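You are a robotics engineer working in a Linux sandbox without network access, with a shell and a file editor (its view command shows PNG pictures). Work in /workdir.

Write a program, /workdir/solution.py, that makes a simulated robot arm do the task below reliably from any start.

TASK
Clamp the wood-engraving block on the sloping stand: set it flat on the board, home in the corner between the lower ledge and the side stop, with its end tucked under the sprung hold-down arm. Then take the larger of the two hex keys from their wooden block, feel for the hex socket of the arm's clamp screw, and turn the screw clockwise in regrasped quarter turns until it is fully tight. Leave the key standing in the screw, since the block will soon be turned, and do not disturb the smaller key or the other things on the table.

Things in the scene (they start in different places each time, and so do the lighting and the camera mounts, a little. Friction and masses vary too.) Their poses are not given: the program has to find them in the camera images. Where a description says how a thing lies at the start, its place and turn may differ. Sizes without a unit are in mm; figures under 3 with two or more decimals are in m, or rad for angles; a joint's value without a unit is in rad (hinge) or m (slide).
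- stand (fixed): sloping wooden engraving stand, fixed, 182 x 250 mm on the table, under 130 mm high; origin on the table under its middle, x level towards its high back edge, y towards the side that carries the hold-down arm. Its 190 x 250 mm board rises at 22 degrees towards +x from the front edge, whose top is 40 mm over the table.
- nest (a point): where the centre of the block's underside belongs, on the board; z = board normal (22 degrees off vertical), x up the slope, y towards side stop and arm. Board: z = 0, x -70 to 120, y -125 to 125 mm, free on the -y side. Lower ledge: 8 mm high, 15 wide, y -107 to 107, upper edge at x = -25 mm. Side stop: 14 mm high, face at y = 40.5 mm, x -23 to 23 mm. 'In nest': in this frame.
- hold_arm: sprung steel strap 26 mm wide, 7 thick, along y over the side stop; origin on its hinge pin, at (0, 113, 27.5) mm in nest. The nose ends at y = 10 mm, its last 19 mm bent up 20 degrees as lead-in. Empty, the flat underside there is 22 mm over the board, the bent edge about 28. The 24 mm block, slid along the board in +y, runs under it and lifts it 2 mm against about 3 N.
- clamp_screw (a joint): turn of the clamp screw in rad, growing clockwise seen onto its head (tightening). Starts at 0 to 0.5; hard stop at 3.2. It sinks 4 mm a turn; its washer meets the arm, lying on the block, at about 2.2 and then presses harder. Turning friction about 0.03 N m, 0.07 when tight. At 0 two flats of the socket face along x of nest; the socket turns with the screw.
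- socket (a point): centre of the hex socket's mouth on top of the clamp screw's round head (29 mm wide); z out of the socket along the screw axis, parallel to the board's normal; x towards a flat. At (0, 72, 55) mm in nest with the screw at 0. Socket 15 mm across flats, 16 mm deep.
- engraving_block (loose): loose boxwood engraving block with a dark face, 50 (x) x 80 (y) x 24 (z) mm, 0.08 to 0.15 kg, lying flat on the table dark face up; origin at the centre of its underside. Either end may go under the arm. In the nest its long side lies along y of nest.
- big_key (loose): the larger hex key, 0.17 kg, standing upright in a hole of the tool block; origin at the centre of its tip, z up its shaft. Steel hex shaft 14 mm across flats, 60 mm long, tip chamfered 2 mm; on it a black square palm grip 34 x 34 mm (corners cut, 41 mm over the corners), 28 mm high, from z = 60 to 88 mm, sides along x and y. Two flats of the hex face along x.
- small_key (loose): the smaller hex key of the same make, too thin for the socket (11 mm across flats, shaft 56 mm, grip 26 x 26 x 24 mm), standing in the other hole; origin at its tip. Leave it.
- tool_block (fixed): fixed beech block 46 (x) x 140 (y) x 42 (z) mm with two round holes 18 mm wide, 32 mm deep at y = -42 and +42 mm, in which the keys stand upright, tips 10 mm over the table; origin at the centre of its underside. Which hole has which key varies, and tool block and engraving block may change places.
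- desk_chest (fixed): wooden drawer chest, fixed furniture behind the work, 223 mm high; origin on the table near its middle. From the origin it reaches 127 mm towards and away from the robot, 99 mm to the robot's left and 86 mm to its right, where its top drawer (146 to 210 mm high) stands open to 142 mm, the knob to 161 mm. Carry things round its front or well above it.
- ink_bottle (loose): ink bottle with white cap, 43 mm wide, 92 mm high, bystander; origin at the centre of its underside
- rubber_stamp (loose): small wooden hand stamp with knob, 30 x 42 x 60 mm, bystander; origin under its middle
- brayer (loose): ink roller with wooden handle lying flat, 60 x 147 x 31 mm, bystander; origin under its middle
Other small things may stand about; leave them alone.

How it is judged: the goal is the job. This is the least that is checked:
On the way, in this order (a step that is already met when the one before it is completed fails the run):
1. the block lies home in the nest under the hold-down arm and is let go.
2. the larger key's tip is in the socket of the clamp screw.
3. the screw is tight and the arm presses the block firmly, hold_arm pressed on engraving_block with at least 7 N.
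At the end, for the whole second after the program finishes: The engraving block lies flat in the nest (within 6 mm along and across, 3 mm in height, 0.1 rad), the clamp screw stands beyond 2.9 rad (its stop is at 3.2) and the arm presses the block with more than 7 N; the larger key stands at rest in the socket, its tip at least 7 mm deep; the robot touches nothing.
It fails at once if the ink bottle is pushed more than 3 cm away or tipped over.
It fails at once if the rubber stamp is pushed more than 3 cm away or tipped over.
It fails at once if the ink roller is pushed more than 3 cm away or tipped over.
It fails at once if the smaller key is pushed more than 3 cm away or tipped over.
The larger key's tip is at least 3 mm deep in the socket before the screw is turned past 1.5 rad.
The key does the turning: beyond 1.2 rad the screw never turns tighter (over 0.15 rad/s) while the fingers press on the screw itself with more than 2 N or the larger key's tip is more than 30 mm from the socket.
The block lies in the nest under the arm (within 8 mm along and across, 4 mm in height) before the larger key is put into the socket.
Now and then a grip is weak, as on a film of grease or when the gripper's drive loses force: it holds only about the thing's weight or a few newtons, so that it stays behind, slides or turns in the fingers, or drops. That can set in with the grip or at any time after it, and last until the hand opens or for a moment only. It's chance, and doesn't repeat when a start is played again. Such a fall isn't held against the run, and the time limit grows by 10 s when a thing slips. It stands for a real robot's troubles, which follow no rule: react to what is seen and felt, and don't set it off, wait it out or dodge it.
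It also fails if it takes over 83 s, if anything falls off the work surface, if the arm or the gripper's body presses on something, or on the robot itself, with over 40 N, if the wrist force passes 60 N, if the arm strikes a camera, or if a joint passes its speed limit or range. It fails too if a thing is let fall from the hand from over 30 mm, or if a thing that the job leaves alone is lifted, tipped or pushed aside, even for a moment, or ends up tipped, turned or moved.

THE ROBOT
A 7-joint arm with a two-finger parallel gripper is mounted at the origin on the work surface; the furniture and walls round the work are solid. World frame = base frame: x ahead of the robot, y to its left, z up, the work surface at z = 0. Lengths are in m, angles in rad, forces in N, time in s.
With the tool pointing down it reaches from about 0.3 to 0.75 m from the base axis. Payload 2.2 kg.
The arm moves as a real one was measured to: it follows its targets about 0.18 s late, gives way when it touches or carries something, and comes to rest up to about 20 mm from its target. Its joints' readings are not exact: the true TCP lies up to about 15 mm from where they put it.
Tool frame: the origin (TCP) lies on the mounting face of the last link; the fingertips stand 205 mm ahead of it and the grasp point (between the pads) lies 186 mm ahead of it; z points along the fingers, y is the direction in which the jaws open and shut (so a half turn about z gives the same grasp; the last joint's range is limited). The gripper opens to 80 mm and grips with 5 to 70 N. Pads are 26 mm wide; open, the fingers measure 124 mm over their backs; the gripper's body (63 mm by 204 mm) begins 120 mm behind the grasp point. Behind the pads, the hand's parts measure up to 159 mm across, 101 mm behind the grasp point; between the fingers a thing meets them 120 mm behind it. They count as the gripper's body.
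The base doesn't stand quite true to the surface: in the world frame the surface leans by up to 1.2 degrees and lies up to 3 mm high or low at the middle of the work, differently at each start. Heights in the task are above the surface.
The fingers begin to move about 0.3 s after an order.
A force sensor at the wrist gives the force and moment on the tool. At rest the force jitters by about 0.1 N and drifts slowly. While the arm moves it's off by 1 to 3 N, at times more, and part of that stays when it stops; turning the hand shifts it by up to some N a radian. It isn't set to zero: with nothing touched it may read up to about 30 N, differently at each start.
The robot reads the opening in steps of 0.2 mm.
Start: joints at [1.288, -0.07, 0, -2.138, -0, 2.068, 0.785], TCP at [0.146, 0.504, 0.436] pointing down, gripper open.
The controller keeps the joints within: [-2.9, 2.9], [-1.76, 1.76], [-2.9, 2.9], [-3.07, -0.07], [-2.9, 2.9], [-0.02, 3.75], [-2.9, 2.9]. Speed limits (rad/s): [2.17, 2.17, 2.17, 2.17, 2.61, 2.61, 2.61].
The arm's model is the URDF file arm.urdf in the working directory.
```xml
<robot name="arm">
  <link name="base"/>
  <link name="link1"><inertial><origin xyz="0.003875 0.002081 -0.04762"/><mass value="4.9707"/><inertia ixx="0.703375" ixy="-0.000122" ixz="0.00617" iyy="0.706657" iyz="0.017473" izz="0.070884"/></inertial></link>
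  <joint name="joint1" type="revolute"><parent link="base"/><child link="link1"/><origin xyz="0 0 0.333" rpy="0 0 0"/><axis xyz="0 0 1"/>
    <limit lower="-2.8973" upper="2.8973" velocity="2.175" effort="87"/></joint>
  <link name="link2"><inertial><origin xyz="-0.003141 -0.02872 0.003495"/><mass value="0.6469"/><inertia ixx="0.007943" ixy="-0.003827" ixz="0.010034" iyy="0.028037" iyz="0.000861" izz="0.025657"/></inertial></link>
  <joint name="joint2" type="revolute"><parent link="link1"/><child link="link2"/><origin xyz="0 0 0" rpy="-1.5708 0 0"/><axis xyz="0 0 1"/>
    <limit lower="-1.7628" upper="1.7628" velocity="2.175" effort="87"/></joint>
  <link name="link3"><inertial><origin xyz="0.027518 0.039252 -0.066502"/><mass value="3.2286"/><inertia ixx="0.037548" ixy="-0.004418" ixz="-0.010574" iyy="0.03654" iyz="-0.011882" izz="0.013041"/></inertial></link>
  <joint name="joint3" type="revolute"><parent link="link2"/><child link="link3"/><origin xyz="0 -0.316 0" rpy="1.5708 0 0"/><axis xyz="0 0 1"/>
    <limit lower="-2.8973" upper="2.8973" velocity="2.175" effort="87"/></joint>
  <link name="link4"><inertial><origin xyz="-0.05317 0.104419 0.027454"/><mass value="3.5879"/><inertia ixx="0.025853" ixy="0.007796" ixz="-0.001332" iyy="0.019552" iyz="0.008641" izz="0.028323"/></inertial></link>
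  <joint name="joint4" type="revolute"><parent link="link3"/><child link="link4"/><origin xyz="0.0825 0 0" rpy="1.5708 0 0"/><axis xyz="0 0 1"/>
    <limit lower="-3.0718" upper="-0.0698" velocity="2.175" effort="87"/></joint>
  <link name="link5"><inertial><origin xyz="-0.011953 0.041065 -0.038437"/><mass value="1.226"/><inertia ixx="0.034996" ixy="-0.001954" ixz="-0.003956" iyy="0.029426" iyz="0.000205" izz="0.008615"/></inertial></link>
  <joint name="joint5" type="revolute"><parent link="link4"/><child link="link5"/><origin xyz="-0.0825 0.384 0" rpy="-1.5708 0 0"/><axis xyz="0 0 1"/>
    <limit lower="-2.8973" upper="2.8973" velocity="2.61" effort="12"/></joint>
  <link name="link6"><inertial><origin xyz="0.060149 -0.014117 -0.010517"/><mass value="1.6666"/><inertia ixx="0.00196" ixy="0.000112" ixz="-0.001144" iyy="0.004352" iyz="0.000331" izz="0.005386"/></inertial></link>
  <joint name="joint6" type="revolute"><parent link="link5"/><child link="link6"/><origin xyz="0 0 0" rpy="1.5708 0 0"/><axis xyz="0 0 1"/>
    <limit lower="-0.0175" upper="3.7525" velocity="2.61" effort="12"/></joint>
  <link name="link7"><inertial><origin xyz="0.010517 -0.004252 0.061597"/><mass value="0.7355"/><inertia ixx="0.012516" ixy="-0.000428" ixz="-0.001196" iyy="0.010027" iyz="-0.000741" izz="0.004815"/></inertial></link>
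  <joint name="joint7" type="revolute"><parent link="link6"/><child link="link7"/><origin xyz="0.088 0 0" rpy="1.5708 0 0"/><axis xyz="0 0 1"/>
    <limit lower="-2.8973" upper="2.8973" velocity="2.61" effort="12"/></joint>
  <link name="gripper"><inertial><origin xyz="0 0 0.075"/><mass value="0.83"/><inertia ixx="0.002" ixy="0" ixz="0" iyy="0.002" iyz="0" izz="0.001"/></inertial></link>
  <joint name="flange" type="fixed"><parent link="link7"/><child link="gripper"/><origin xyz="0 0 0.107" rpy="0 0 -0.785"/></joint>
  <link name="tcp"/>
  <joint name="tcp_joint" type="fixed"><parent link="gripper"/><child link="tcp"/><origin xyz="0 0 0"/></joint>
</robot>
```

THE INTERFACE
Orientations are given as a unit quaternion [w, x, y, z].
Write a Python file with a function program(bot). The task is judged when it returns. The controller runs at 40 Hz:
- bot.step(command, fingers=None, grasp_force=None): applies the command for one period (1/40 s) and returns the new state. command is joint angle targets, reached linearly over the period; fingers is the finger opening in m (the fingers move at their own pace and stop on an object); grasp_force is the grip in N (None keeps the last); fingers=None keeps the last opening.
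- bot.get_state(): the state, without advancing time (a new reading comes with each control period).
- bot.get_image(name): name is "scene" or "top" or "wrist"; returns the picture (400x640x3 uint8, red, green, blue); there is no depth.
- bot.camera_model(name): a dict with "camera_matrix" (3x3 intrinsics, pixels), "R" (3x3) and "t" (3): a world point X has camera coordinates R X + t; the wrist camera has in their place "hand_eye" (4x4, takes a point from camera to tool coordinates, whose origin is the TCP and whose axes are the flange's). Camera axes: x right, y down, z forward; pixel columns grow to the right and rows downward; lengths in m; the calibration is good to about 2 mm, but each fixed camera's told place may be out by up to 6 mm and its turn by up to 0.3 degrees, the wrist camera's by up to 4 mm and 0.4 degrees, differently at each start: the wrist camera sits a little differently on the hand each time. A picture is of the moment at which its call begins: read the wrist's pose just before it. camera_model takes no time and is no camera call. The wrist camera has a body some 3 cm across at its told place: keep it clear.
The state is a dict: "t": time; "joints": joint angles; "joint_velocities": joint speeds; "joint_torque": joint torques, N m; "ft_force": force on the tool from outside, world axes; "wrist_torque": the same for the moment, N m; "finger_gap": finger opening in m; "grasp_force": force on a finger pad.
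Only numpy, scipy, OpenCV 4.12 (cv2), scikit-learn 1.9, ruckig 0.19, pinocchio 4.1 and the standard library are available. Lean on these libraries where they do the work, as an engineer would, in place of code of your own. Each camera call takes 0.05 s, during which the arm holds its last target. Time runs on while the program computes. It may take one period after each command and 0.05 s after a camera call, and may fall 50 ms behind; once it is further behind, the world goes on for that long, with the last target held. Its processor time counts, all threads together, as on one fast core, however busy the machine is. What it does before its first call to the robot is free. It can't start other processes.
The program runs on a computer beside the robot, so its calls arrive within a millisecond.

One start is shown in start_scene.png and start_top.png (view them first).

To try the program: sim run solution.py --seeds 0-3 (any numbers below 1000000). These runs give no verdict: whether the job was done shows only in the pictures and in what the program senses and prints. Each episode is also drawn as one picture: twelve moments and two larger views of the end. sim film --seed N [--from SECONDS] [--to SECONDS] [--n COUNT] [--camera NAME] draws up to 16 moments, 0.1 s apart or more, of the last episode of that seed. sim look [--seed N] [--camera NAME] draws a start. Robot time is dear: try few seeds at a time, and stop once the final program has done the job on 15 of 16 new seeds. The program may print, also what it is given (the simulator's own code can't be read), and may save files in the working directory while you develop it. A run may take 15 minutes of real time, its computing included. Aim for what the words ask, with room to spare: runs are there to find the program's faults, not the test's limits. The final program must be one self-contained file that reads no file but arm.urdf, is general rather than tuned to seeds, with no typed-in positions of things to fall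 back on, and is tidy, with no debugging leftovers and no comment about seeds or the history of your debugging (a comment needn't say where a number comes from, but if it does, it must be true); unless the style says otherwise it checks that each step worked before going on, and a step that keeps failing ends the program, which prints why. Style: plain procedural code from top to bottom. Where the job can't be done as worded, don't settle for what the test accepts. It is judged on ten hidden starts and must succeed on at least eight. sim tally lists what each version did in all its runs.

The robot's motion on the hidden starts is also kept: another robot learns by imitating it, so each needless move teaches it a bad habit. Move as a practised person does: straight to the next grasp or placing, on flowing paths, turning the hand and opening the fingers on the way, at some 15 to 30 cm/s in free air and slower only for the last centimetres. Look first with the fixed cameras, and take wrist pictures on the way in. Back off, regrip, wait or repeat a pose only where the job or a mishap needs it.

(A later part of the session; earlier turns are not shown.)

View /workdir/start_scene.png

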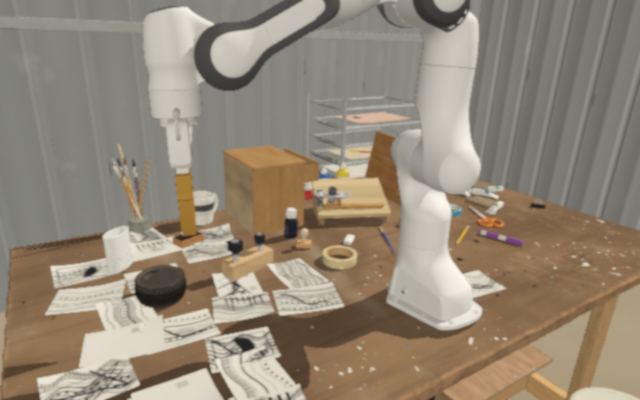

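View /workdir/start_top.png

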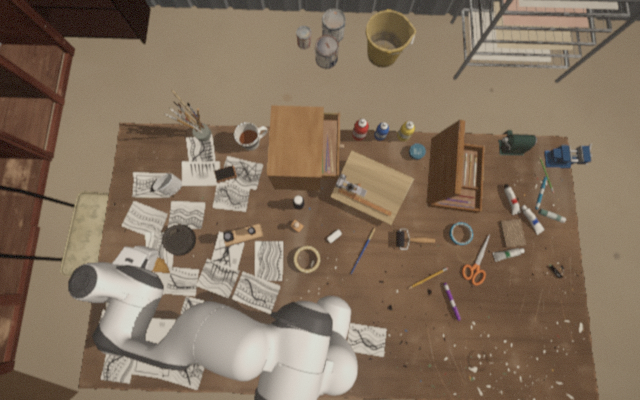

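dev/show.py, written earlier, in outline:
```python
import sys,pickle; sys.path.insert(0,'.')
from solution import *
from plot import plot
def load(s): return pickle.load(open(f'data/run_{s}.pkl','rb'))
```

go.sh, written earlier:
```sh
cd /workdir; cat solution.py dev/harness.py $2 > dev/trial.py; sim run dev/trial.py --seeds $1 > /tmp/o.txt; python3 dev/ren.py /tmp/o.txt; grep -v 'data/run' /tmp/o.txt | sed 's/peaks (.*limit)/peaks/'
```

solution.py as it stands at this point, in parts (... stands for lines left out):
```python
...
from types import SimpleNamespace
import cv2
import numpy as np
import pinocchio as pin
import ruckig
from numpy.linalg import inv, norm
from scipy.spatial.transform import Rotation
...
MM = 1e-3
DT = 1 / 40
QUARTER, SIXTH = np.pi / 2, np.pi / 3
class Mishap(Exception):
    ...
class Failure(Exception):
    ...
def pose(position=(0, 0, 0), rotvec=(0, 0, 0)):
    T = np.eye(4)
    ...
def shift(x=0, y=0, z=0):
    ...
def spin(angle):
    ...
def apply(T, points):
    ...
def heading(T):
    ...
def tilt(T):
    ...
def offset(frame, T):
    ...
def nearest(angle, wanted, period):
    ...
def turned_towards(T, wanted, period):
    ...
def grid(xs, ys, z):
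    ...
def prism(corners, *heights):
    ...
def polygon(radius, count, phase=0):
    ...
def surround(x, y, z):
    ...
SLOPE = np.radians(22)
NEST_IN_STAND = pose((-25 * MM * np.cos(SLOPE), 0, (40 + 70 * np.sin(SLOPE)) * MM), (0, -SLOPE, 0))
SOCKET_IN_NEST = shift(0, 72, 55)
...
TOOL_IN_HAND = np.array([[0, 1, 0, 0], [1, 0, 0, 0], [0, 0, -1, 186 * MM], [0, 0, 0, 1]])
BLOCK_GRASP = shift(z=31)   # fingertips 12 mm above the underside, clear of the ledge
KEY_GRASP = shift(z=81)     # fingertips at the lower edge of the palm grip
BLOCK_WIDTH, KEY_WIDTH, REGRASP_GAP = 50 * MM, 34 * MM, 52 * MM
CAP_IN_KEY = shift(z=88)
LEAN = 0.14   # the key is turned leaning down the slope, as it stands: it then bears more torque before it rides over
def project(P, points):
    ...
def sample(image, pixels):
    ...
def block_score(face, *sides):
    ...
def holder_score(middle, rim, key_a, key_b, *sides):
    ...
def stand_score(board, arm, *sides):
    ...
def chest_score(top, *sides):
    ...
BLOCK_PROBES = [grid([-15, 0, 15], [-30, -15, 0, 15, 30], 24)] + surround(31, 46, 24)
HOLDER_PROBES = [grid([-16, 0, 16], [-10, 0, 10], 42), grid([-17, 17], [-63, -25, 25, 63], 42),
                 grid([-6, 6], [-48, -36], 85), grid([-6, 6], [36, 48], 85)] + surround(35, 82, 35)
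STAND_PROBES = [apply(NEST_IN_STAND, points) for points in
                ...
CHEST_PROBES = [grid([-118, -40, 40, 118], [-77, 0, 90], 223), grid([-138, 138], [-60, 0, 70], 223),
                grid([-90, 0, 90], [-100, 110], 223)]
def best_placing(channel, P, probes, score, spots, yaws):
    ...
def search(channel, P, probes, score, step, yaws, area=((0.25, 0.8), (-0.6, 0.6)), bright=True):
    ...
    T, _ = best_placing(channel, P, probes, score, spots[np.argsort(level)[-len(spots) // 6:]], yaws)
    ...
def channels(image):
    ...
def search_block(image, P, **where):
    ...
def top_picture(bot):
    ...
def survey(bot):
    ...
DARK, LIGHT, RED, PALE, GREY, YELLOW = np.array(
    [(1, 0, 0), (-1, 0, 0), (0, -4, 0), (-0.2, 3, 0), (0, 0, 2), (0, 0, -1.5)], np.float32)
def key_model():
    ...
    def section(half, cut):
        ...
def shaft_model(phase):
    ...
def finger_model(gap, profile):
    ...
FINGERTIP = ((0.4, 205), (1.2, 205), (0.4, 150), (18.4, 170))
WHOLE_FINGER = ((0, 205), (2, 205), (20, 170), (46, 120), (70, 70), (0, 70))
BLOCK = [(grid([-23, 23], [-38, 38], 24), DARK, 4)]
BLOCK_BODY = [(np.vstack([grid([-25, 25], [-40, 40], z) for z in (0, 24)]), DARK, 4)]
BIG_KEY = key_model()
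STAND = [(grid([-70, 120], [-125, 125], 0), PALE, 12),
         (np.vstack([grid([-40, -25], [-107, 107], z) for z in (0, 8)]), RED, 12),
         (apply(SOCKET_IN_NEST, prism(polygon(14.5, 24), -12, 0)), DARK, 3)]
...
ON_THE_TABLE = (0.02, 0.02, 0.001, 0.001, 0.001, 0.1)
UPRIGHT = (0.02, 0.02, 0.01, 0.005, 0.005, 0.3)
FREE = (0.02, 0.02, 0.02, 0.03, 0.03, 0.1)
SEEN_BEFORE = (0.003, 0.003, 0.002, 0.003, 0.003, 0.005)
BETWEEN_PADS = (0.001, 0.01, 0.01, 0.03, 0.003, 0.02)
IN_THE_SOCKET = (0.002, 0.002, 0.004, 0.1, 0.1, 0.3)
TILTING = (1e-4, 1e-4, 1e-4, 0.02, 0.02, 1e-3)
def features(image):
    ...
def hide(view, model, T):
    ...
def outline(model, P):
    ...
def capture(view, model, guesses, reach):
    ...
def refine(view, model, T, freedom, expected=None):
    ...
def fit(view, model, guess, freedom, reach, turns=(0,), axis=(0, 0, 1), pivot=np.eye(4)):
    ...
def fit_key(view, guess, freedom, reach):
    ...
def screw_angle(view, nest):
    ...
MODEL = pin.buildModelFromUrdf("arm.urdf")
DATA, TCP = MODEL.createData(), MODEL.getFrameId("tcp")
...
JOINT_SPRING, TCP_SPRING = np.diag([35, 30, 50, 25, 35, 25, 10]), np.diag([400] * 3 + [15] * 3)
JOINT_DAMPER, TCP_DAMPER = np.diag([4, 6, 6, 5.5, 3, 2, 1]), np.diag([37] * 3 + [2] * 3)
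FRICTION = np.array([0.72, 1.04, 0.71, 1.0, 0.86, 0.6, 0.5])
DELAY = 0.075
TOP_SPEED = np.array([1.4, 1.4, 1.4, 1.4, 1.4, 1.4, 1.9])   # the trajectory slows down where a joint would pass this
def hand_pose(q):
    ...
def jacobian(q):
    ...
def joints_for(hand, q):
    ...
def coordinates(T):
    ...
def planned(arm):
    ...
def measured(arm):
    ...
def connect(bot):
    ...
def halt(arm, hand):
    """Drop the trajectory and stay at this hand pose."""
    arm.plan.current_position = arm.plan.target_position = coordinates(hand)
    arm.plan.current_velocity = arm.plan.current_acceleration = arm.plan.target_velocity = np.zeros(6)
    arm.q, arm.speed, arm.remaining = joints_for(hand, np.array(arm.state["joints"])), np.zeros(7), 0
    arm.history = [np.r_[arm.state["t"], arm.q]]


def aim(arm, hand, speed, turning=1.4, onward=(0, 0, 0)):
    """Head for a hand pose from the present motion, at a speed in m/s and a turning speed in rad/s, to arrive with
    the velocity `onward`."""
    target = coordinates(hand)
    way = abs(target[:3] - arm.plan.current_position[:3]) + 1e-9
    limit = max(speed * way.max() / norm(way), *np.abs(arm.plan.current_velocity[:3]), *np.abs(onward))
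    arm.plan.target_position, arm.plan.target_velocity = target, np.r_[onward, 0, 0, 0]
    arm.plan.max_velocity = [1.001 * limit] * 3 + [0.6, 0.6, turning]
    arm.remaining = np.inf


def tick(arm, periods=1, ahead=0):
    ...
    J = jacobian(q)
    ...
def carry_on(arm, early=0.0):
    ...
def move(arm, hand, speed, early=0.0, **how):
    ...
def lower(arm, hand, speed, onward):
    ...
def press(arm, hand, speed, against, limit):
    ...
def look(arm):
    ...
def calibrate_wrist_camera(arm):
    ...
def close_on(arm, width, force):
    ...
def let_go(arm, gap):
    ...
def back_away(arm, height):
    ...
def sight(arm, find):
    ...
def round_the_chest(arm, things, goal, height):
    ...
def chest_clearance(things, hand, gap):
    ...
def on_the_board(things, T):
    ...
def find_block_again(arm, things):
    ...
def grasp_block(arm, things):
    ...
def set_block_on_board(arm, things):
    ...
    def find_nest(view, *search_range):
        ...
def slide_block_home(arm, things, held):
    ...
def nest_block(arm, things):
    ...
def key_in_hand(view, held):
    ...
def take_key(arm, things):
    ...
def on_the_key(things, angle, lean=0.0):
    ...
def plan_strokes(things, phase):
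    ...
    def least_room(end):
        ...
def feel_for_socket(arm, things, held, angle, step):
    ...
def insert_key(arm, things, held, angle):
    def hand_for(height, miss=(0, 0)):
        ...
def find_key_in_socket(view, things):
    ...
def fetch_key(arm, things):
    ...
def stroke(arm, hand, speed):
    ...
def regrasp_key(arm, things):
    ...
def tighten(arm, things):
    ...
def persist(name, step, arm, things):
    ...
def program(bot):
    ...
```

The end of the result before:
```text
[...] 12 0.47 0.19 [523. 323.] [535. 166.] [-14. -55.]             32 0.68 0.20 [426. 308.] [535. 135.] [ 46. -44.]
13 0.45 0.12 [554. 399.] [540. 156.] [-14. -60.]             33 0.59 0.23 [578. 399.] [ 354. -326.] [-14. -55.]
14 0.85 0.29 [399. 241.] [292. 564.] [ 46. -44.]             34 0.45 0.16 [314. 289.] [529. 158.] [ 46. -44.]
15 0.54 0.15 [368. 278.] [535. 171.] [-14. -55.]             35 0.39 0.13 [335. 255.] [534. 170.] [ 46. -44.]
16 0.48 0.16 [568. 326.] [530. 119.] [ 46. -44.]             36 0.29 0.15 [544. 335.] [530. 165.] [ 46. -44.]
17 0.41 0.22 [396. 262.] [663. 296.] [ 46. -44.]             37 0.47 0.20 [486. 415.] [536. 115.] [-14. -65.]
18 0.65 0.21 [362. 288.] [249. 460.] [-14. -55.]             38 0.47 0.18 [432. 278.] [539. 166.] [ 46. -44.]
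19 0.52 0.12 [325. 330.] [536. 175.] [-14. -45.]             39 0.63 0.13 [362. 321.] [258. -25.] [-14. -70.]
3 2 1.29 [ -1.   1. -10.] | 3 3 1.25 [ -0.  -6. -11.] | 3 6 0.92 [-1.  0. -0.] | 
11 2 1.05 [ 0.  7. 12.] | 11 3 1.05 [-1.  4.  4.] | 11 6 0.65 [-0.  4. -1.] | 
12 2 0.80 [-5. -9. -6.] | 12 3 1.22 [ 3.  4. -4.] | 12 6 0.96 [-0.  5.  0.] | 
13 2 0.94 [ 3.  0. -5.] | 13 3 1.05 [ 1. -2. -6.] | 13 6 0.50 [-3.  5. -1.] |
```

```bash
cd /workdir && bash dev/go.sh 12-14
```

```text
seed 12: ran (30.86 s, 0.16 s of it while the program computed)
  peaks: {'wrist_N': 8.68, 'joint_speed': 0.73}
  printed:
    19.7 stroke 0 None 0.97
    24.5 stroke 1 None 2.64
    28.7 stroke 2 0.28 3.73
    29.6 The block is clamped and the key stands in the screw.
seed 13: ran (34.08 s, 0.15 s of it while the program computed)
  peaks: {'wrist_N': 8.49, 'joint_speed': 0.74}
  printed:
    19.6 stroke 0 None 1.06
    24.4 stroke 1 None 2.72
    27.6 stroke 2 0.19 2.99
    29.6 stroke 3 0.24 3.23
    31.9 stroke 4 0.28 3.48
    32.8 The block is clamped and the key stands in the screw.
seed 14: ran (28.28 s, 0.16 s of it while the program computed)
  peaks: {'wrist_N': 5.51, 'joint_speed': 0.73}
  printed:
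    21.6 stroke 0 None 2.17
    26.1 stroke 1 0.28 3.58
    27.0 The block is clamped and the key stands in the screw.
seed 12 drawn, picture: /workdir/pics/film_55_12.png
seed 13 drawn, picture: /workdir/pics/film_55_13.png
seed 14 drawn, picture: /workdir/pics/film_55_14.png
3 run
```

View /workdir/pics/film_55_13.png

```bash
cd /workdir && cat dev/a12.py; cat dev/x2.py; python3 dev/a12.py 12 13 14
```

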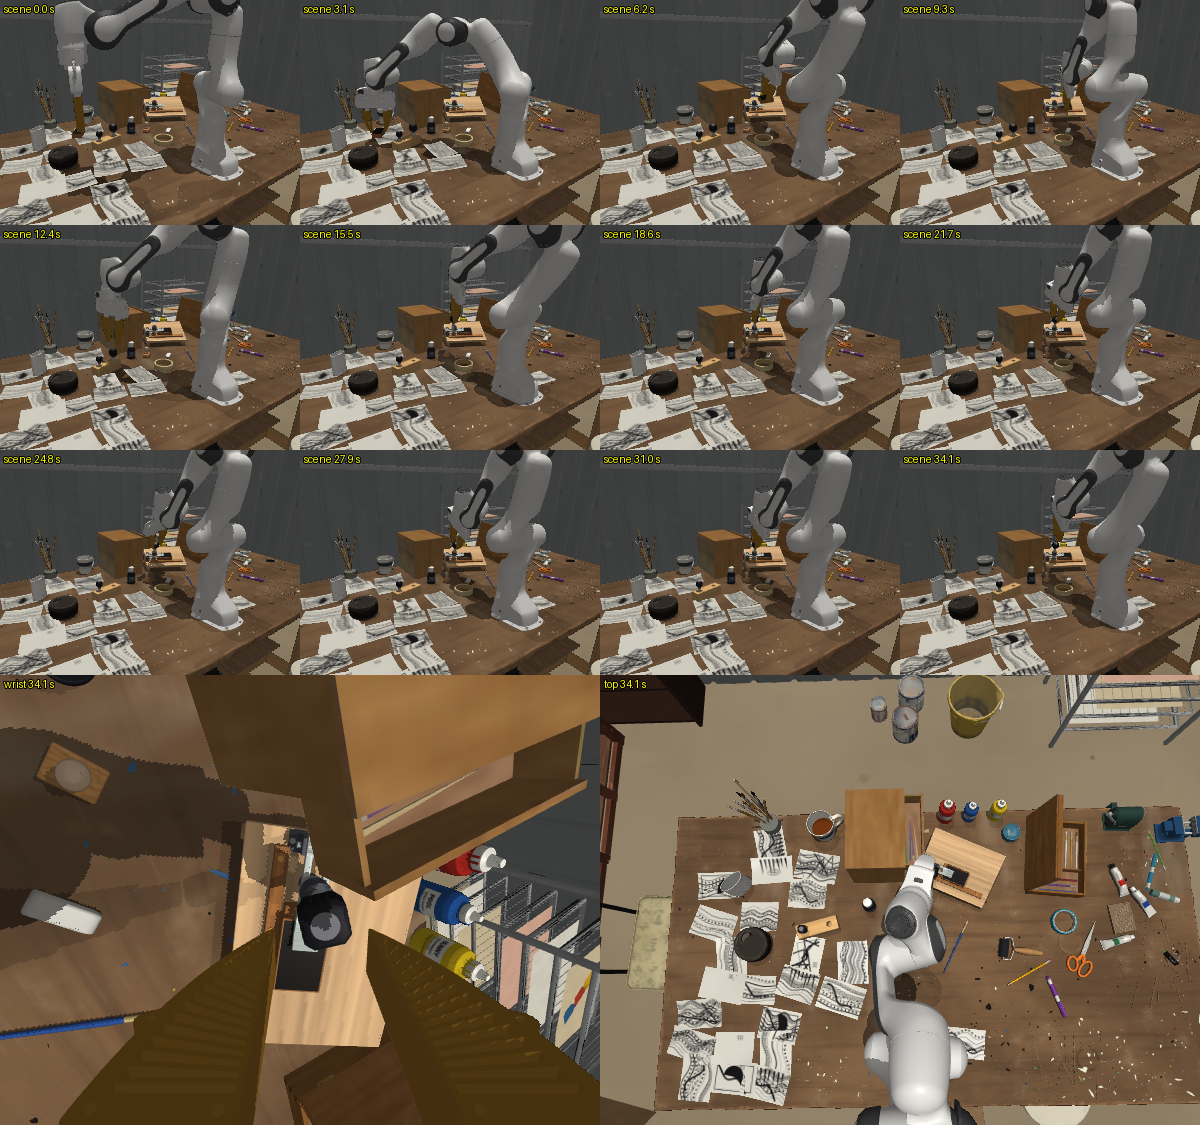

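```text
from show import *
rows=[]
for s in sys.argv[1:]:
    L=load(s); S=[x for x in L['steps'] if x[1]['t']>16]; g=lambda k:np.array([x[1][k] for x in S]); t=g('t')-g('t')[0]+16; T=np.arange(16,max(t[-1],30) if len(sys.argv)==2 else 36,.025)
    I=lambda y:np.stack([np.interp(T,t,c) for c in np.reshape(y,(len(t),-1)).T],1)
    H=np.array([hand_pose(q) for q in g('joints')]); F=np.einsum('nji,nj->ni',H[:,:3,:3],g('ft_force')-g('ft_force')[0])
    rows+=[(s+' tau7, v7',I(np.c_[np.clip(g('joint_torque')[:,6],0,2),np.clip(g('joint_velocities')[:,6],0,2)])),('F, gap',I(np.c_[F,np.clip(g('finger_gap')*1e3-32,-5,8),g('grasp_force')/10]))]
plot(T,rows,H=260)
_tt=turned_towards
def turned_towards(T,w,s): return _tt(T,-0.35 if s==np.pi/3 else w,s)
def tighten(arm,things):
    start=measured(arm); halt(arm,start); socket=things.nest@SOCKET_IN_NEST
    plan=(0,.11,.11,.15,.19,0)
    for stroke,lean in enumerate(plan):
        aim(arm,start@spin(-QUARTER),.05,turning=.6 if stroke else 1.2); n=0
        while arm.remaining>0: tick(arm)
        let_go(arm,58*MM); view=look(arm); print('stroke',stroke,lean,len(_L['pics'])-1)
        key,seen=fit_key(view,socket@shift(z=-17)@pose(rotvec=(0,-.1,0))@spin(heading(inv(socket)@view.hand)),(.002,.002,.004,.1,.1,.3),18)
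        print('standing',seen,offset(socket,key),pin.log3((inv(socket)@key@spin(-heading(inv(socket)@key)))[:3,:3]),heading(inv(view.hand)@key))
        arm.stiff=True
        start=turned_towards(key,-.3,QUARTER)@shift(z=79)
        move(arm,start,.05,early=.3,turning=1.8); close_on(arm,KEY_WIDTH,60); arm.stiff=False
        if stroke+1<len(plan):
            P=socket@shift(z=-9); a=heading(inv(socket)@start)
            start=pose(apply(start,(0,0,-.071))-P[:3,3])@P@pose(rotvec=(0,-plan[stroke+1],0))@spin(a)@shift(z=71); move(arm,start,.05)
    arm.stiff=True; move(arm,planned(arm)@shift(z=30),.03)
    move(arm,things.nest@shift(0,-10,160),.1); move(arm,things.nest@shift(0,-10,125),.1)
    view=look(arm); nest,seen=fit(view,STAND,things.nest,KNOWN,9); print('final screw',seen,np.pi-socket_angle(view,nest))
```

View /workdir/pics/p.png

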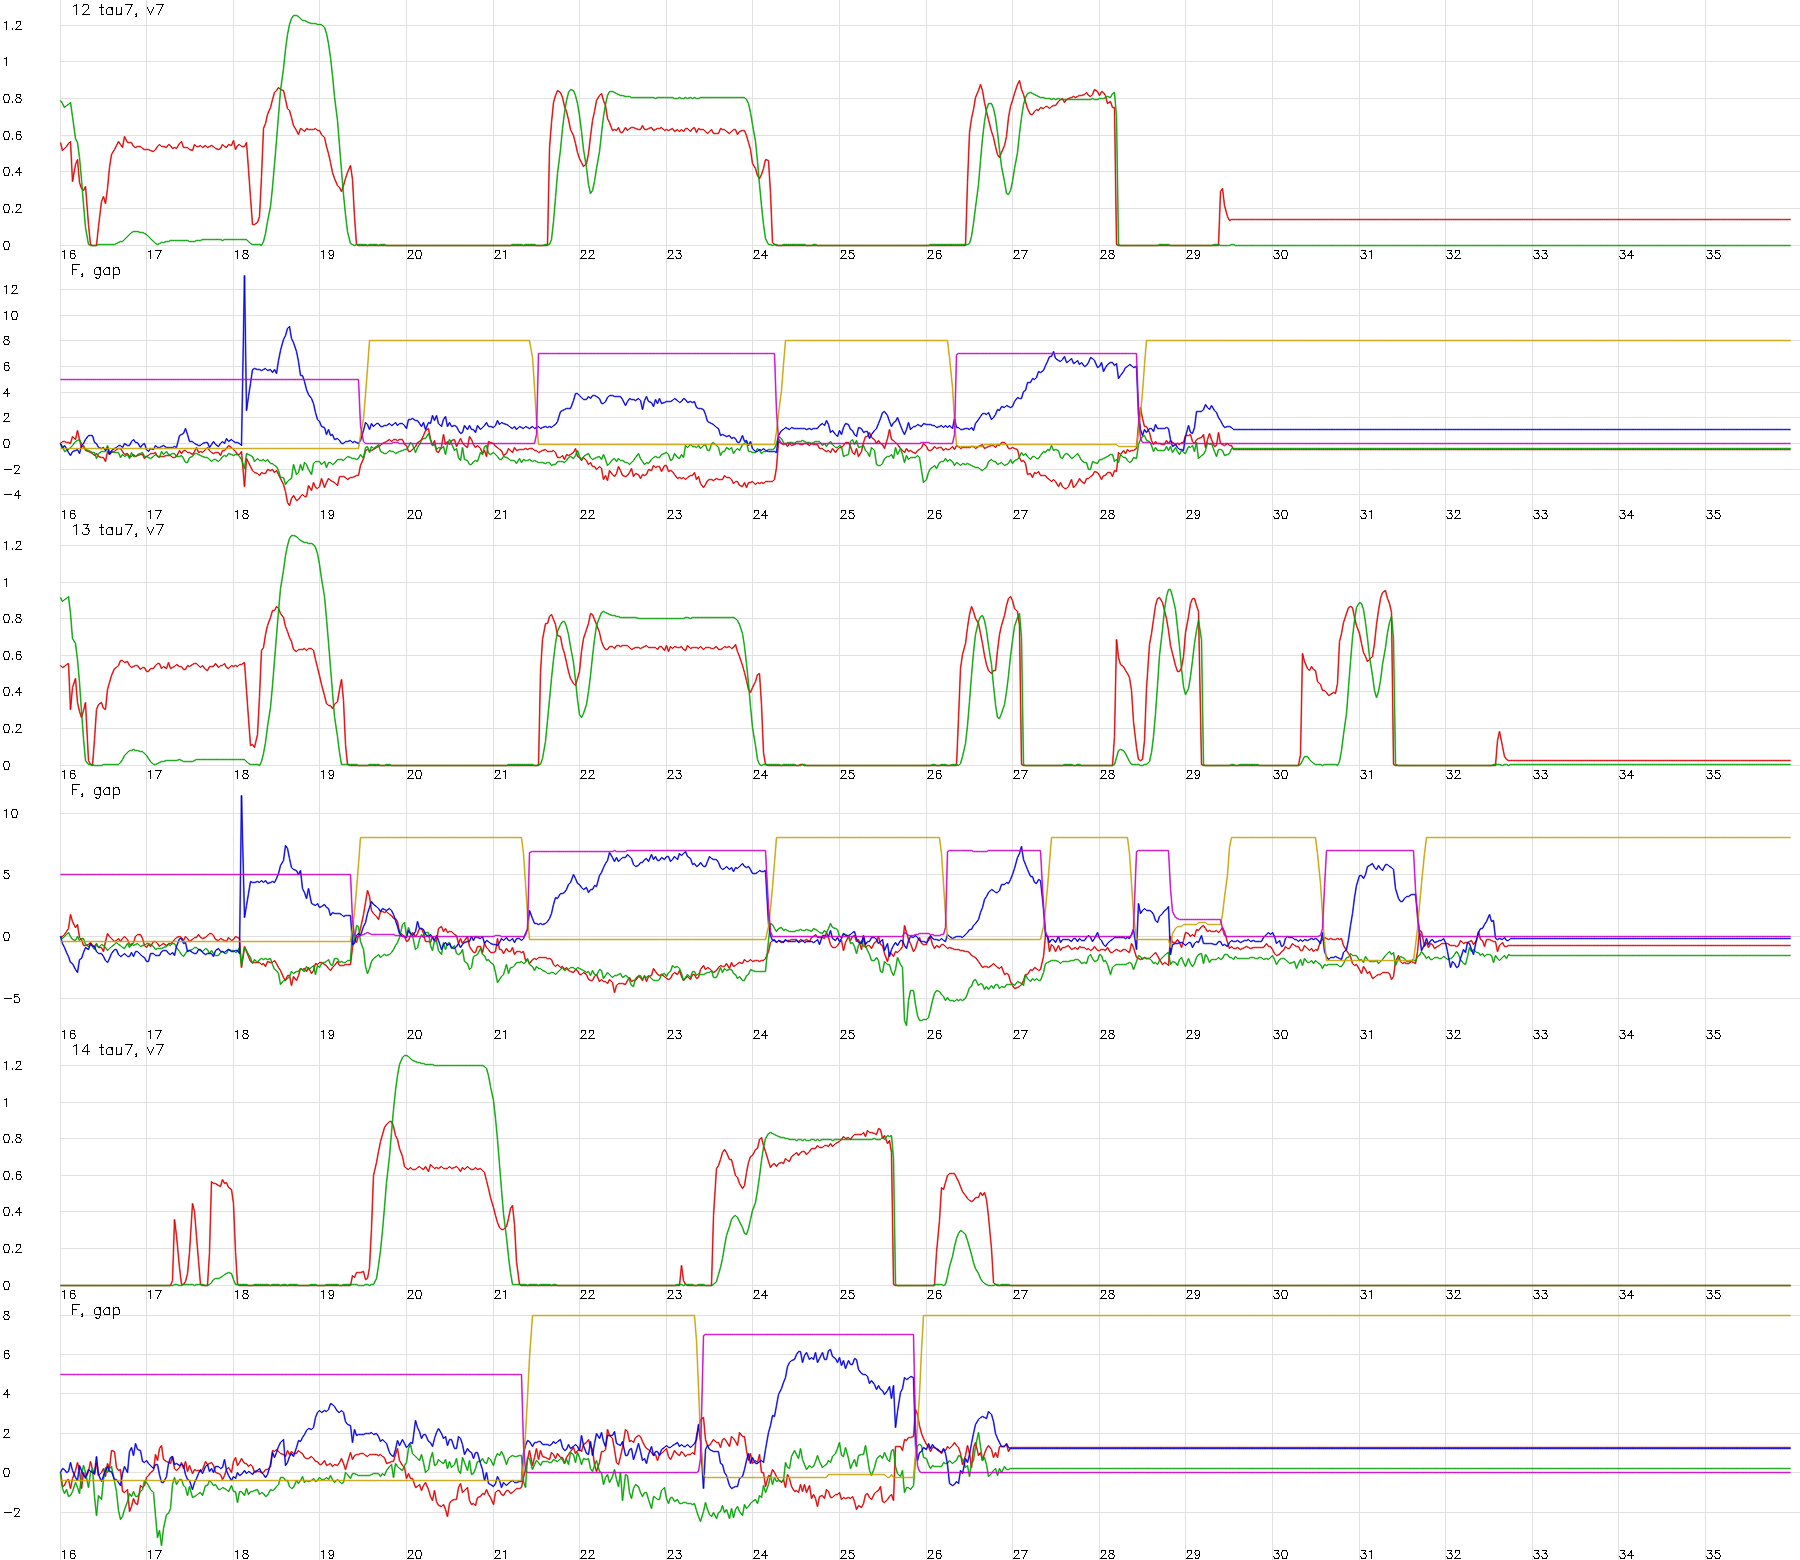

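```bash
cd /workdir && cat > dev/a20.py <<'E'
from show import *
for s in sys.argv[1:]:
    L=load(s); nest=None; print('seed',s)
    last={}
    for f in L['fits']: last[(f[0],len(f[2]))]=f
    for (k,n),f in sorted(last.items()):
        t=L['pics'][k][1]['t']
        if n==3: nest=f[4]
        if n==2 and t>17 and f[6] is not None:
            so=nest@SOCKET_IN_NEST; K=inv(so)@f[4]
            print('  t %.1f pic %d seen %.2f'%(t,k,f[5]),offset(so,f[4]).round(1),'key %.2f hand %.2f'%(heading(K),heading(inv(so)@f[6])),'lean',pin.log3((K@spin(-heading(K)))[:3,:3]).round(2),'in hand',offset(f[6],f[4]).round(1))
E
python3 dev/a20.py 12 13 14; python3 dev/show.py 13 17 35
```

View /workdir/pics/t.png

```text
seed 12
  t 19.7 pic 13 seen 0.91 [ -0.2   0.5 -16.9] key -0.77 hand -0.97 lean [ 0.01 -0.12  0.  ] in hand [  0.8   1.1 -78. ]
  t 24.5 pic 14 seen 0.88 [ -0.9   1.8 -17.8] key -0.77 hand -0.97 lean [ 0.01 -0.13  0.  ] in hand [  0.1   2.  -81. ]
  t 28.7 pic 15 seen 0.90 [ -1.4   1.9 -17.5] key 0.16 hand -0.39 lean [ 0.01 -0.12 -0.  ] in hand [ -0.7   0.  -80.9]
seed 13
  t 19.6 pic 13 seen 0.83 [  0.2  -0.  -16.1] key -0.87 hand -1.06 lean [ 0.01 -0.12  0.  ] in hand [ -2.7   3.5 -78.8]
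  t 24.4 pic 14 seen 0.84 [ -1.4   1.7 -16.9] key -0.84 hand -1.06 lean [ 0.01 -0.13  0.  ] in hand [ -1.1   2.6 -80.6]
  t 27.6 pic 15 seen 0.72 [ -1.4   1.  -18.5] key 0.55 hand 0.36 lean [ 0.   -0.11 -0.  ] in hand [ -1.1   1.6 -82.9]
  t 29.6 pic 16 seen 0.67 [ -2.3   0.9 -17.6] key 0.50 hand 0.21 lean [-0.   -0.11 -0.  ] in hand [ -2.9   0.1 -81.4]
  t 31.9 pic 17 seen 0.65 [ -1.9   0.8 -18. ] key 0.39 hand 0.15 lean [-0.01 -0.11 -0.  ] in hand [ -0.5  -1.1 -81.8]
seed 14
  t 17.0 pic 10 seen 0.33 [-41.5  36.8  53.9] key 0.47 hand 0.47 lean [ 0.14  0.1  -0.  ] in hand [  0.6  10.1 -80.9]
  t 17.6 pic 11 seen 0.55 [-0.7  1.7 21.2] key 0.45 hand 0.45 lean [ 0.  0. -0.] in hand [  0.5   0.4 -80.6]
  t 19.4 pic 12 seen 0.54 [  0.3   0.9 -17.9] key 0.45 hand 0.44 lean [-0. -0. -0.] in hand [  0.5   0.2 -81. ]
  t 21.6 pic 13 seen 0.76 [  0.6   1.  -18.7] key -0.92 hand -1.13 lean [-0.   -0.12  0.  ] in hand [  1.6   1.  -80.9]
  t 26.1 pic 14 seen 0.55 [  0.2   1.8 -17.4] key -0.38 hand -0.85 lean [-0.03 -0.11  0.  ] in hand [  1.1  -2.2 -79.8]
```

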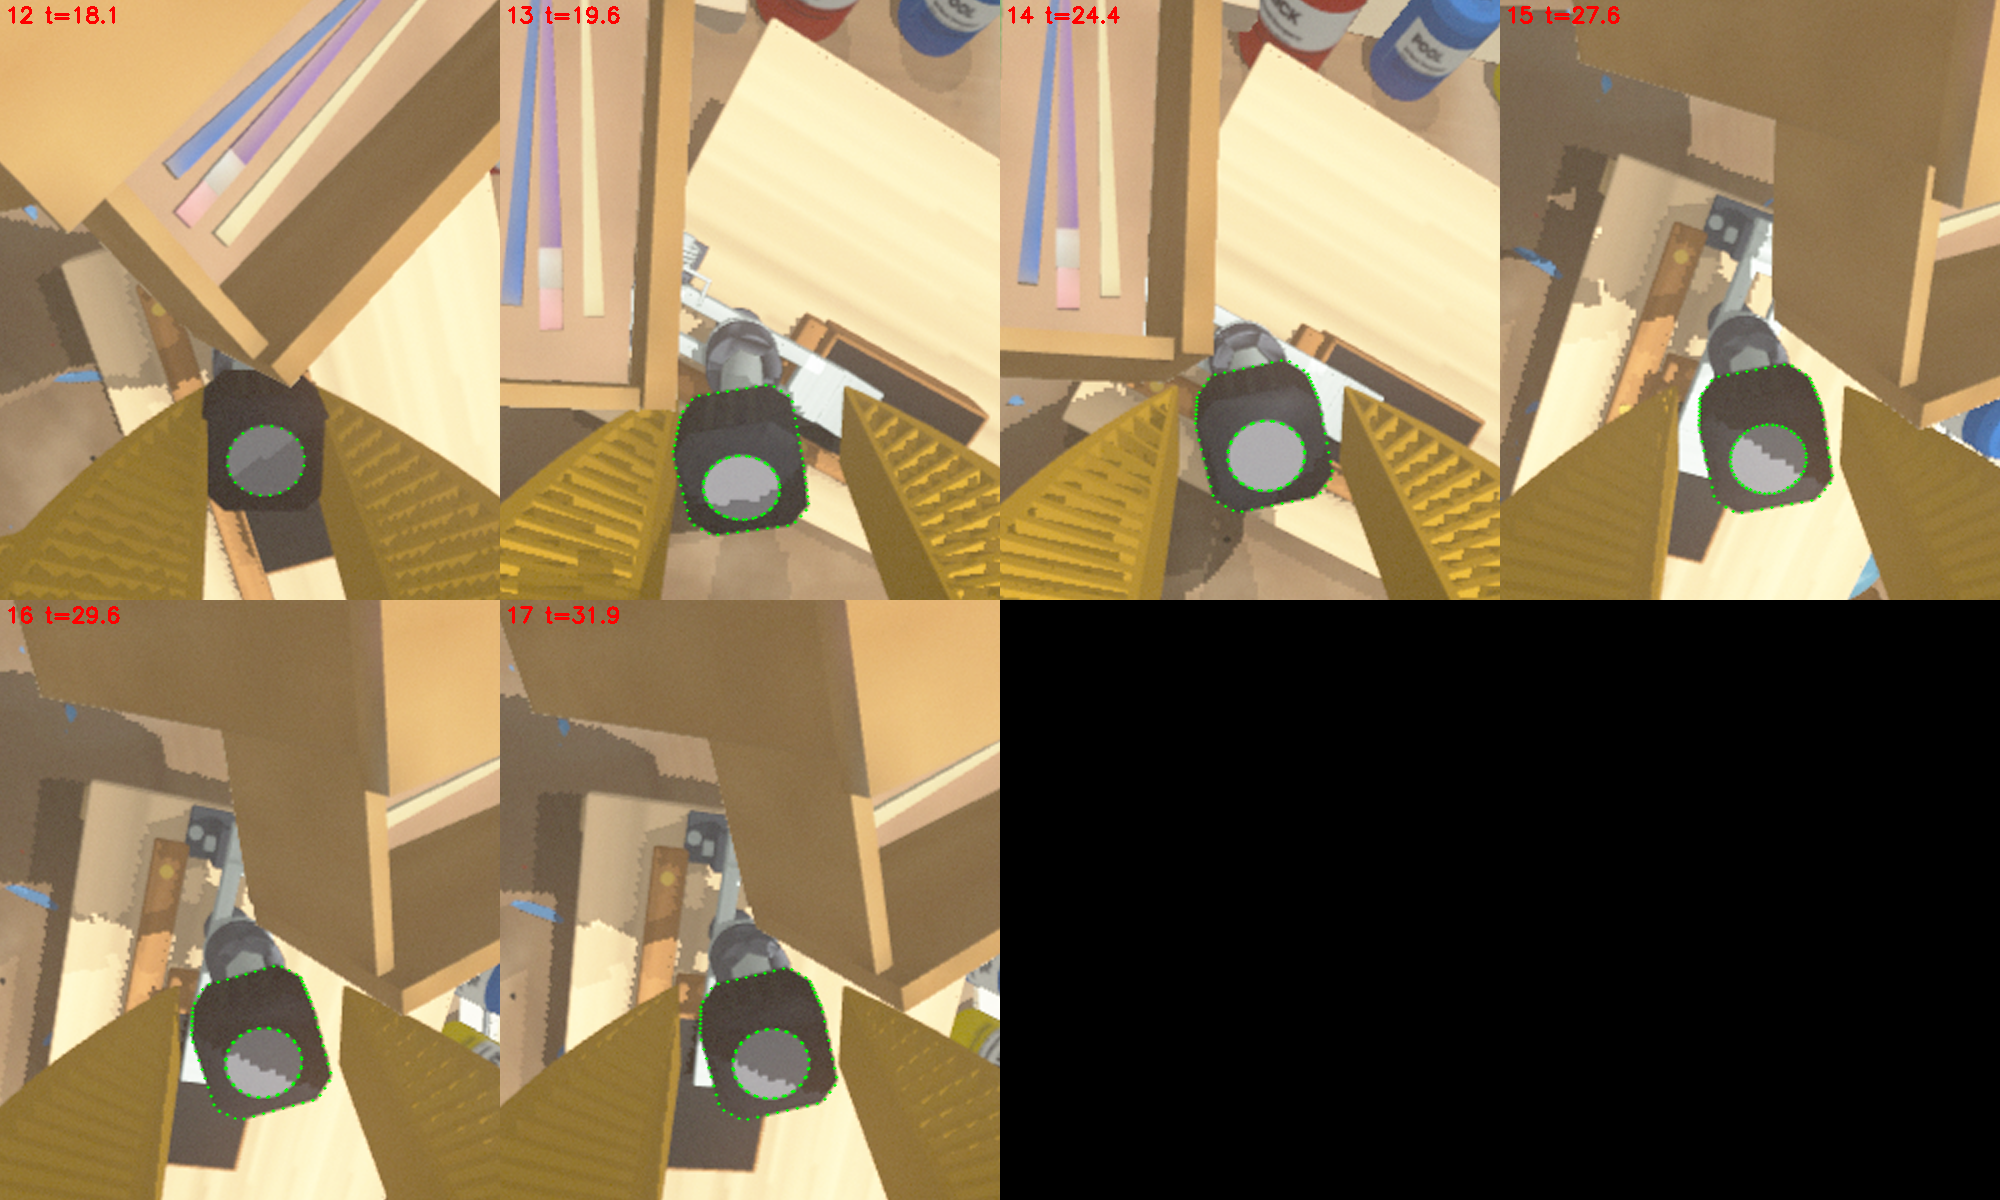

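```bash
cd /workdir && cat dev/x1.py; ls -la dev data | head -80; cat dev/a18.py
```

```text
def insert_key(arm, things):
    held, nest = things.held, things.nest
    turn = inv(nest) @ turned_towards(nest @ spin(things.hexagon + np.pi / 6 - things.phase), -0.5, np.pi / 3) @ spin(0.52)
    above = nest @ SOCKET_IN_NEST @ shift(z=45) @ turn @ inv(held)
    round_the_chest(arm, things.chest, above, 225)
    move(arm, above, 0.2, early=0.3)
    for height, speed, onward in ((17, 0.1, 0.04), (4, 0.04, 0.0)):
        view = look(arm)
        key, seen2 = fit(view, BIG_KEY, view.hand @ held, BETWEEN_PADS, 9)
        held = inv(view.hand) @ key
        hide(view, BIG_KEY + shaft_model(0), key)
        nest, seen = fit(view, STAND, nest, KNOWN, 9)
        print('nest', seen, offset(things.nest, nest), 'held', seen2, offset(view.hand, key), tilt(held))
        lower(arm, nest @ SOCKET_IN_NEST @ shift(z=height) @ turn @ inv(held), speed, onward)
    socket = nest @ SOCKET_IN_NEST
    wait(arm,.3); look(arm)
    arm.zero = arm.force
    arm.stiff = False
    for peck in range(5):
        press(arm, socket @ shift(z=-30) @ turn @ inv(held), 0.01, nest[:3, 2], 6); wait(arm,.2)
        print('misalign',.52-.13*peck,'tip', offset(socket, measured(arm) @ held),arm.force-arm.zero); look(arm)
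        if peck<4:
            move(arm, planned(arm) @ spin(-0.13), 0.02); turn = turn @ spin(-0.13)
    things.nest = nest; things.held=held
def tighten(arm,things):
    start=measured(arm); halt(arm,start); socket=things.nest@SOCKET_IN_NEST; peak=0
    for stroke in range(3):
        aim(arm,start@spin(-QUARTER),.05,turning=.5); n=0; cam=False
        while arm.remaining>0 and not cam:
            tick(arm); n+=1
            if n>14 and arm.remaining>.3:
                x=arm.state['joint_torque'][6]; peak=max(peak,x); cam=peak>.72 and x<peak-.08
        print('stroke',stroke,cam,peak,heading(inv(start)@measured(arm)))
        if cam: break
        let_go(arm,58*MM); view=look(arm)
        key,seen=fit_key(view,socket@shift(z=-16)@pose(rotvec=(0,-.1,0))@spin(heading(inv(socket)@view.hand)),(.002,.002,.004,.1,.1,.3),18)
        print('standing',seen,offset(socket,key),pin.log3((inv(socket)@key@spin(-heading(inv(socket)@key)))[:3,:3]),heading(inv(view.hand)@key))
        move(arm,start,.05,early=.3,turning=1.8); close_on(arm,KEY_WIDTH,50)
    halt(arm,measured(arm)); move(arm,planned(arm)@spin(.3),.05); arm.stiff=True
    move(arm,planned(arm)@shift(z=30),.03)
    move(arm,things.nest@shift(0,-10,160),.1); move(arm,things.nest@shift(0,-10,125),.1)
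    view=look(arm); nest,seen=fit(view,STAND,things.nest,KNOWN,9); print('final screw',seen,-socket_angle(view,nest))
data:
total 190804
drwxr-xr-x 2 agent agent     4096 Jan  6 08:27 .
drwxr-xr-x 5 agent agent     4096 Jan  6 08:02 ..
-rw-r--r-- 1 agent agent 11340395 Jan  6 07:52 ex_3.pkl
-rw-r--r-- 1 agent agent 20472447 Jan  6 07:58 ey_11.pkl
-rw-r--r-- 1 agent agent 15702332 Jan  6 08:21 run_11.pkl
-rw-r--r-- 1 agent agent 12898400 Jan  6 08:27 run_12.pkl
-rw-r--r-- 1 agent agent 14501111 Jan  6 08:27 run_13.pkl
-rw-r--r-- 1 agent agent 12078500 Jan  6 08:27 run_14.pkl
-rw-r--r-- 1 agent agent 16124985 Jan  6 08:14 run_3.pkl
-rw-r--r-- 1 agent agent  2305698 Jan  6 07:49 start_0.pkl
-rw-r--r-- 1 agent agent  2305698 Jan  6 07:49 start_1.pkl
-rw-r--r-- 1 agent agent  2305698 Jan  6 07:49 start_10.pkl
-rw-r--r-- 1 agent agent  2305698 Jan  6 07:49 start_11.pkl
-rw-r--r-- 1 agent agent  2305698 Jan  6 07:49 start_12.pkl
-rw-r--r-- 1 agent agent  2305698 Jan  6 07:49 start_13.pkl
-rw-r--r-- 1 agent agent  2305698 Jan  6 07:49 start_14.pkl
-rw-r--r-- 1 agent agent  2305698 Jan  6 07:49 start_15.pkl
-rw-r--r-- 1 agent agent  2305698 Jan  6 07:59 start_16.pkl
-rw-r--r-- 1 agent agent  2305698 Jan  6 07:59 start_17.pkl
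-rw-r--r-- 1 agent agent  2305698 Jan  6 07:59 start_18.pkl
-rw-r--r-- 1 agent agent  2305698 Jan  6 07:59 start_19.pkl
-rw-r--r-- 1 agent agent  2305698 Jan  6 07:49 start_2.pkl
-rw-r--r-- 1 agent agent  2305698 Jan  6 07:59 start_20.pkl
-rw-r--r-- 1 agent agent  2305698 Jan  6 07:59 start_21.pkl
-rw-r--r-- 1 agent agent  2305698 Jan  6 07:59 start_22.pkl
-rw-r--r-- 1 agent agent  2305698 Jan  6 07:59 start_23.pkl
-rw-r--r-- 1 agent agent  2305698 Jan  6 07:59 start_24.pkl
-rw-r--r-- 1 agent agent  2305698 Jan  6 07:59 start_25.pkl
-rw-r--r-- 1 agent agent  2305698 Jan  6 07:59 start_26.pkl
-rw-r--r-- 1 agent agent  2305698 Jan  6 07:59 start_27.pkl
-rw-r--r-- 1 agent agent  2305698 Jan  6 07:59 start_28.pkl
-rw-r--r-- 1 agent agent  2305698 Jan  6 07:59 start_29.pkl
-rw-r--r-- 1 agent agent  2305698 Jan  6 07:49 start_3.pkl
-rw-r--r-- 1 agent agent  2305698 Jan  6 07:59 start_30.pkl
-rw-r--r-- 1 agent agent  2305698 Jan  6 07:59 start_31.pkl
-rw-r--r-- 1 agent agent  2305698 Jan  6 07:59 start_32.pkl
-rw-r--r-- 1 agent agent  2305698 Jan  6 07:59 start_33.pkl
-rw-r--r-- 1 agent agent  2305698 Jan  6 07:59 start_34.pkl
-rw-r--r-- 1 agent agent  2305698 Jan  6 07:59 start_35.pkl
-rw-r--r-- 1 agent agent  2305698 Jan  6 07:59 start_36.pkl
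-rw-r--r-- 1 agent agent  2305698 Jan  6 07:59 start_37.pkl
-rw-r--r-- 1 agent agent  2305698 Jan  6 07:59 start_38.pkl
-rw-r--r-- 1 agent agent  2305698 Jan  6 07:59 start_39.pkl
-rw-r--r-- 1 agent agent  2305698 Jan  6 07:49 start_4.pkl
-rw-r--r-- 1 agent agent  2305698 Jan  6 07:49 start_5.pkl
-rw-r--r-- 1 agent agent  2305698 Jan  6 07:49 start_6.pkl
-rw-r--r-- 1 agent agent  2305698 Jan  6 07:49 start_7.pkl
-rw-r--r-- 1 agent agent  2305698 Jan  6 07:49 start_8.pkl
-rw-r--r-- 1 agent agent  2305698 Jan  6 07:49 start_9.pkl

dev:
total 204
drwxr-xr-x 2 agent agent  4096 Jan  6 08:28 .
drwxr-xr-x 5 agent agent  4096 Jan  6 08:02 ..
-rw-r--r-- 1 agent agent  1153 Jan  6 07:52 a1.py
-rw-r--r-- 1 agent agent   885 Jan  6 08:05 a10.py
-rw-r--r-- 1 agent agent   968 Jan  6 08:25 a11.py
-rw-r--r-- 1 agent agent   654 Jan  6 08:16 a12.py
-rw-r--r-- 1 agent agent   954 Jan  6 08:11 a13.py
-rw-r--r-- 1 agent agent  1629 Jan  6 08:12 a14.py
-rw-r--r-- 1 agent agent  1594 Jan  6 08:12 a15.py
-rw-r--r-- 1 agent agent   610 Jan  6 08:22 a16.py
-rw-r--r-- 1 agent agent  1269 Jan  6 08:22 a17.py
-rw-r--r-- 1 agent agent   385 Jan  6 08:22 a18.py
-rw-r--r-- 1 agent agent  1597 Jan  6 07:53 a2.py
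-rw-r--r-- 1 agent agent   573 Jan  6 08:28 a20.py
-rw-r--r-- 1 agent agent  1597 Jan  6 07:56 a3.py
-rw-r--r-- 1 agent agent  2007 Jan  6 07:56 a4.py
-rw-r--r-- 1 agent agent  1292 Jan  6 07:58 a5.py
-rw-r--r-- 1 agent agent  1460 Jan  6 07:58 a6.py
-rw-r--r-- 1 agent agent   759 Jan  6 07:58 a7.py
-rw-r--r-- 1 agent agent  1333 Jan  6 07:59 a8.py
-rw-r--r-- 1 agent agent  1259 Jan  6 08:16 a9.py
-rw-r--r-- 1 agent agent   402 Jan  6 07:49 cap.py
-rw-r--r-- 1 agent agent  2848 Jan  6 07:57 ctl.py
-rw-r--r-- 1 agent agent  6995 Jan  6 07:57 ex.py
-rw-r--r-- 1 agent agent  4387 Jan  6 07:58 fit.py
-rw-r--r-- 1 agent agent   203 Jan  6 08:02 go.sh
from show import *
L=load(11); S=[x[1] for x in L['steps'] if x[1]['t']>17]; g=lambda k:np.array([s[k] for s in S]); t=g('t'); v=g('joint_velocities')[:,6]; tau=g('joint_torque')[:,6]; a=np.r_[0,np.diff(v)/np.diff(t)]
rows=[]
for I in (.04,.05,.06):
    l=(tau-.5-.07*v-I*a); rows.append((str(I),np.where(v>.2,np.convolve(l,np.ones(4)/4)[:len(t)],0).clip(-.15,.5)))
plot(t,rows,H=300)
```

```bash
cd /workdir && python3 - <<'E'
s=open('solution.py').read()
s=s.replace('''def aim(arm, hand, speed, turning=1.4, onward=(0, 0, 0)):
    """Head for a hand pose from the present motion, at a speed in m/s and a turning speed in rad/s, to arrive with
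    the velocity `onward`."""''','''def aim(arm, hand, speed, turning=1.4, onward=(0, 0, 0), spinning=0):
    """Head for a hand pose from the present motion, at a speed in m/s and a turning speed in rad/s, to arrive with
    the velocity `onward` and still `spinning` about the fingers."""''')
s=s.replace("target, np.r_[onward, 0, 0, 0]","target, np.r_[onward, 0, 0, spinning]")
open('solution.py','w').write(s)
E
cat > dev/x3.py <<'E'
def pull_out(arm,things):
    socket=things.nest@SOCKET_IN_NEST
    key=sight(arm,lambda v:find_key_in_socket(v,things)); arm.stiff=True
    move(arm,key@KEY_GRASP@shift(z=8),.08); move(arm,key@KEY_GRASP,.05); close_on(arm,KEY_WIDTH,50)
    move(arm,planned(arm)@shift(z=30),.03)
    move(arm,things.nest@shift(0,-10,160),.1); move(arm,things.nest@shift(0,-10,125),.1)
    view=look(arm); nest,seen=fit(view,STAND,things.nest,SEEN_BEFORE,9); print('final screw',seen,'%.3f'%nearest(screw_angle(view,nest),3,SIXTH))
def tighten(arm,things):
    socket=things.nest@SOCKET_IN_NEST; print('screw0',things.screw)
    angle=heading(inv(socket)@measured(arm)); print('angle',angle)
    move(arm,planned(arm)@spin(things.stroke_end-angle),.05); let_go(arm,REGRASP_GAP)
    for lean,down in PLAN:
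        key=sight(arm,lambda v:find_key_in_socket(v,things)); flats=heading(inv(socket)@key); print('key %.3f'%flats)
        angle=nearest(flats-.1,things.stroke_end+QUARTER-.2,QUARTER); halt(arm,measured(arm)); arm.stiff=True
        move(arm,key@spin(angle-flats)@KEY_GRASP,.05,early=.25,turning=1.8); close_on(arm,KEY_WIDTH,70); arm.stiff=False; arm.zero=arm.force
        move(arm,on_the_key(things,angle-.2,lean)@shift(z=-down),.08,turning=.6,spinning=-.599)
        aim(arm,on_the_key(things,angle-1.25,lean)@shift(z=-down),.05,turning=.6); T=[];F=[]
        while arm.remaining>.2:
            b=arm.state['joint_velocities'][6]; tick(arm); r=arm.state['joint_velocities'][6]
            T.append(arm.state['joint_torque'][6]-.5-.07*r-.055*(r-b)/DT); F.append((arm.force-arm.zero)@measured(arm)[:3,:3])
        T=np.convolve(T,np.ones(4)/4,'valid'); print(lean,down,'peak %.3f'%T[5:].max(),'F',np.mean(F,0).round(1),T[::5])
        move(arm,on_the_key(things,angle-1.25,lean),.08); let_go(arm,REGRASP_GAP)
    key=sight(arm,lambda v:find_key_in_socket(v,things)); print('key %.3f'%heading(inv(socket)@key))
    pull_out(arm,things)
PLAN=[(.14,0),(.14,0),(.14,18),(0,18),(.2,0),(.2,18),(.27,0)]
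E
bash dev/go.sh 14 dev/x3.py
```

```text
seed 14: stopped at 46.01 s: the program stopped with an error, or used up its computing time (46.01 s, 0.16 s of it while the program computed)
  peaks: {'wrist_N': 26.26, 'joint_speed': 0.73}
  printed:
    Traceback (most recent call last):
      File "/workdir/dev/trial.py", line 911, in program
        try: _prog(_Bot(bot))
             ~~~~~^^^^^^^^^^^
      File "/workdir/dev/trial.py", line 888, in program
        tighten(arm, things)
        ~~~~~~~^^^^^^^^^^^^^
      File "/workdir/dev/trial.py", line 926, in tighten
        key=sight(arm,lambda v:find_key_in_socket(v,things)); flats=heading(inv(socket)@key); print('key %.3f'%flats)
                                                                            ~~~~~~~~~~~^~~~
    ValueError: matmul: Input operand 1 does not have enough dimensions (has 0, gufunc core with signature (n?,k),(k,m?)->(n?,m?) requires 1)
    19.5 screw0 0.6039349
    19.5 angle 0.44
    21.7 key -0.923
    25.7 0.14 0 peak 0.273 F [-3.6  0.3  3.5] [0.07 0.1  0.12 0.13 0.14 0.16 0.18 0.2  0.21 0.23 0.24 0.25 0.26]
    26.5 key -0.327
    29.7 0.14 0 peak 0.317 F [-2.   0.1  4.8] [ 0.18  0.3   0.31  0.29  0.22  0.14  0.02 -0.02 -0.08 -0.08 -0.06 -0.03  0.02]
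    30.5 key -1.493
    34.5 0.14 18 peak 0.331 F [-4.1 -1.3 19.3] [ 0.09  0.32  0.28  0.16  0.11 -0.01 -0.04 -0.06 -0.03 -0.02  0.01  0.05  0.11]
    35.6 key -0.985
    39.8 0 18 peak 0.281 F [-8.   0.3 21.5] [0.09 0.26 0.27 0.22 0.16 0.05 0.06 0.04 0.04 0.03 0.03 0.05 0.07]
    40.8 key -0.471
    45.0 0.20 0 peak 0.352 F [-2.1 -1.1  6.4] [ 0.2   0.31  0.33  0.26  0.21  0.05  0.02 -0.    0.    0.03  0.07  0.18  0.27]
seed 14 drawn, picture: /workdir/pics/film_56_14.png
1 run
```

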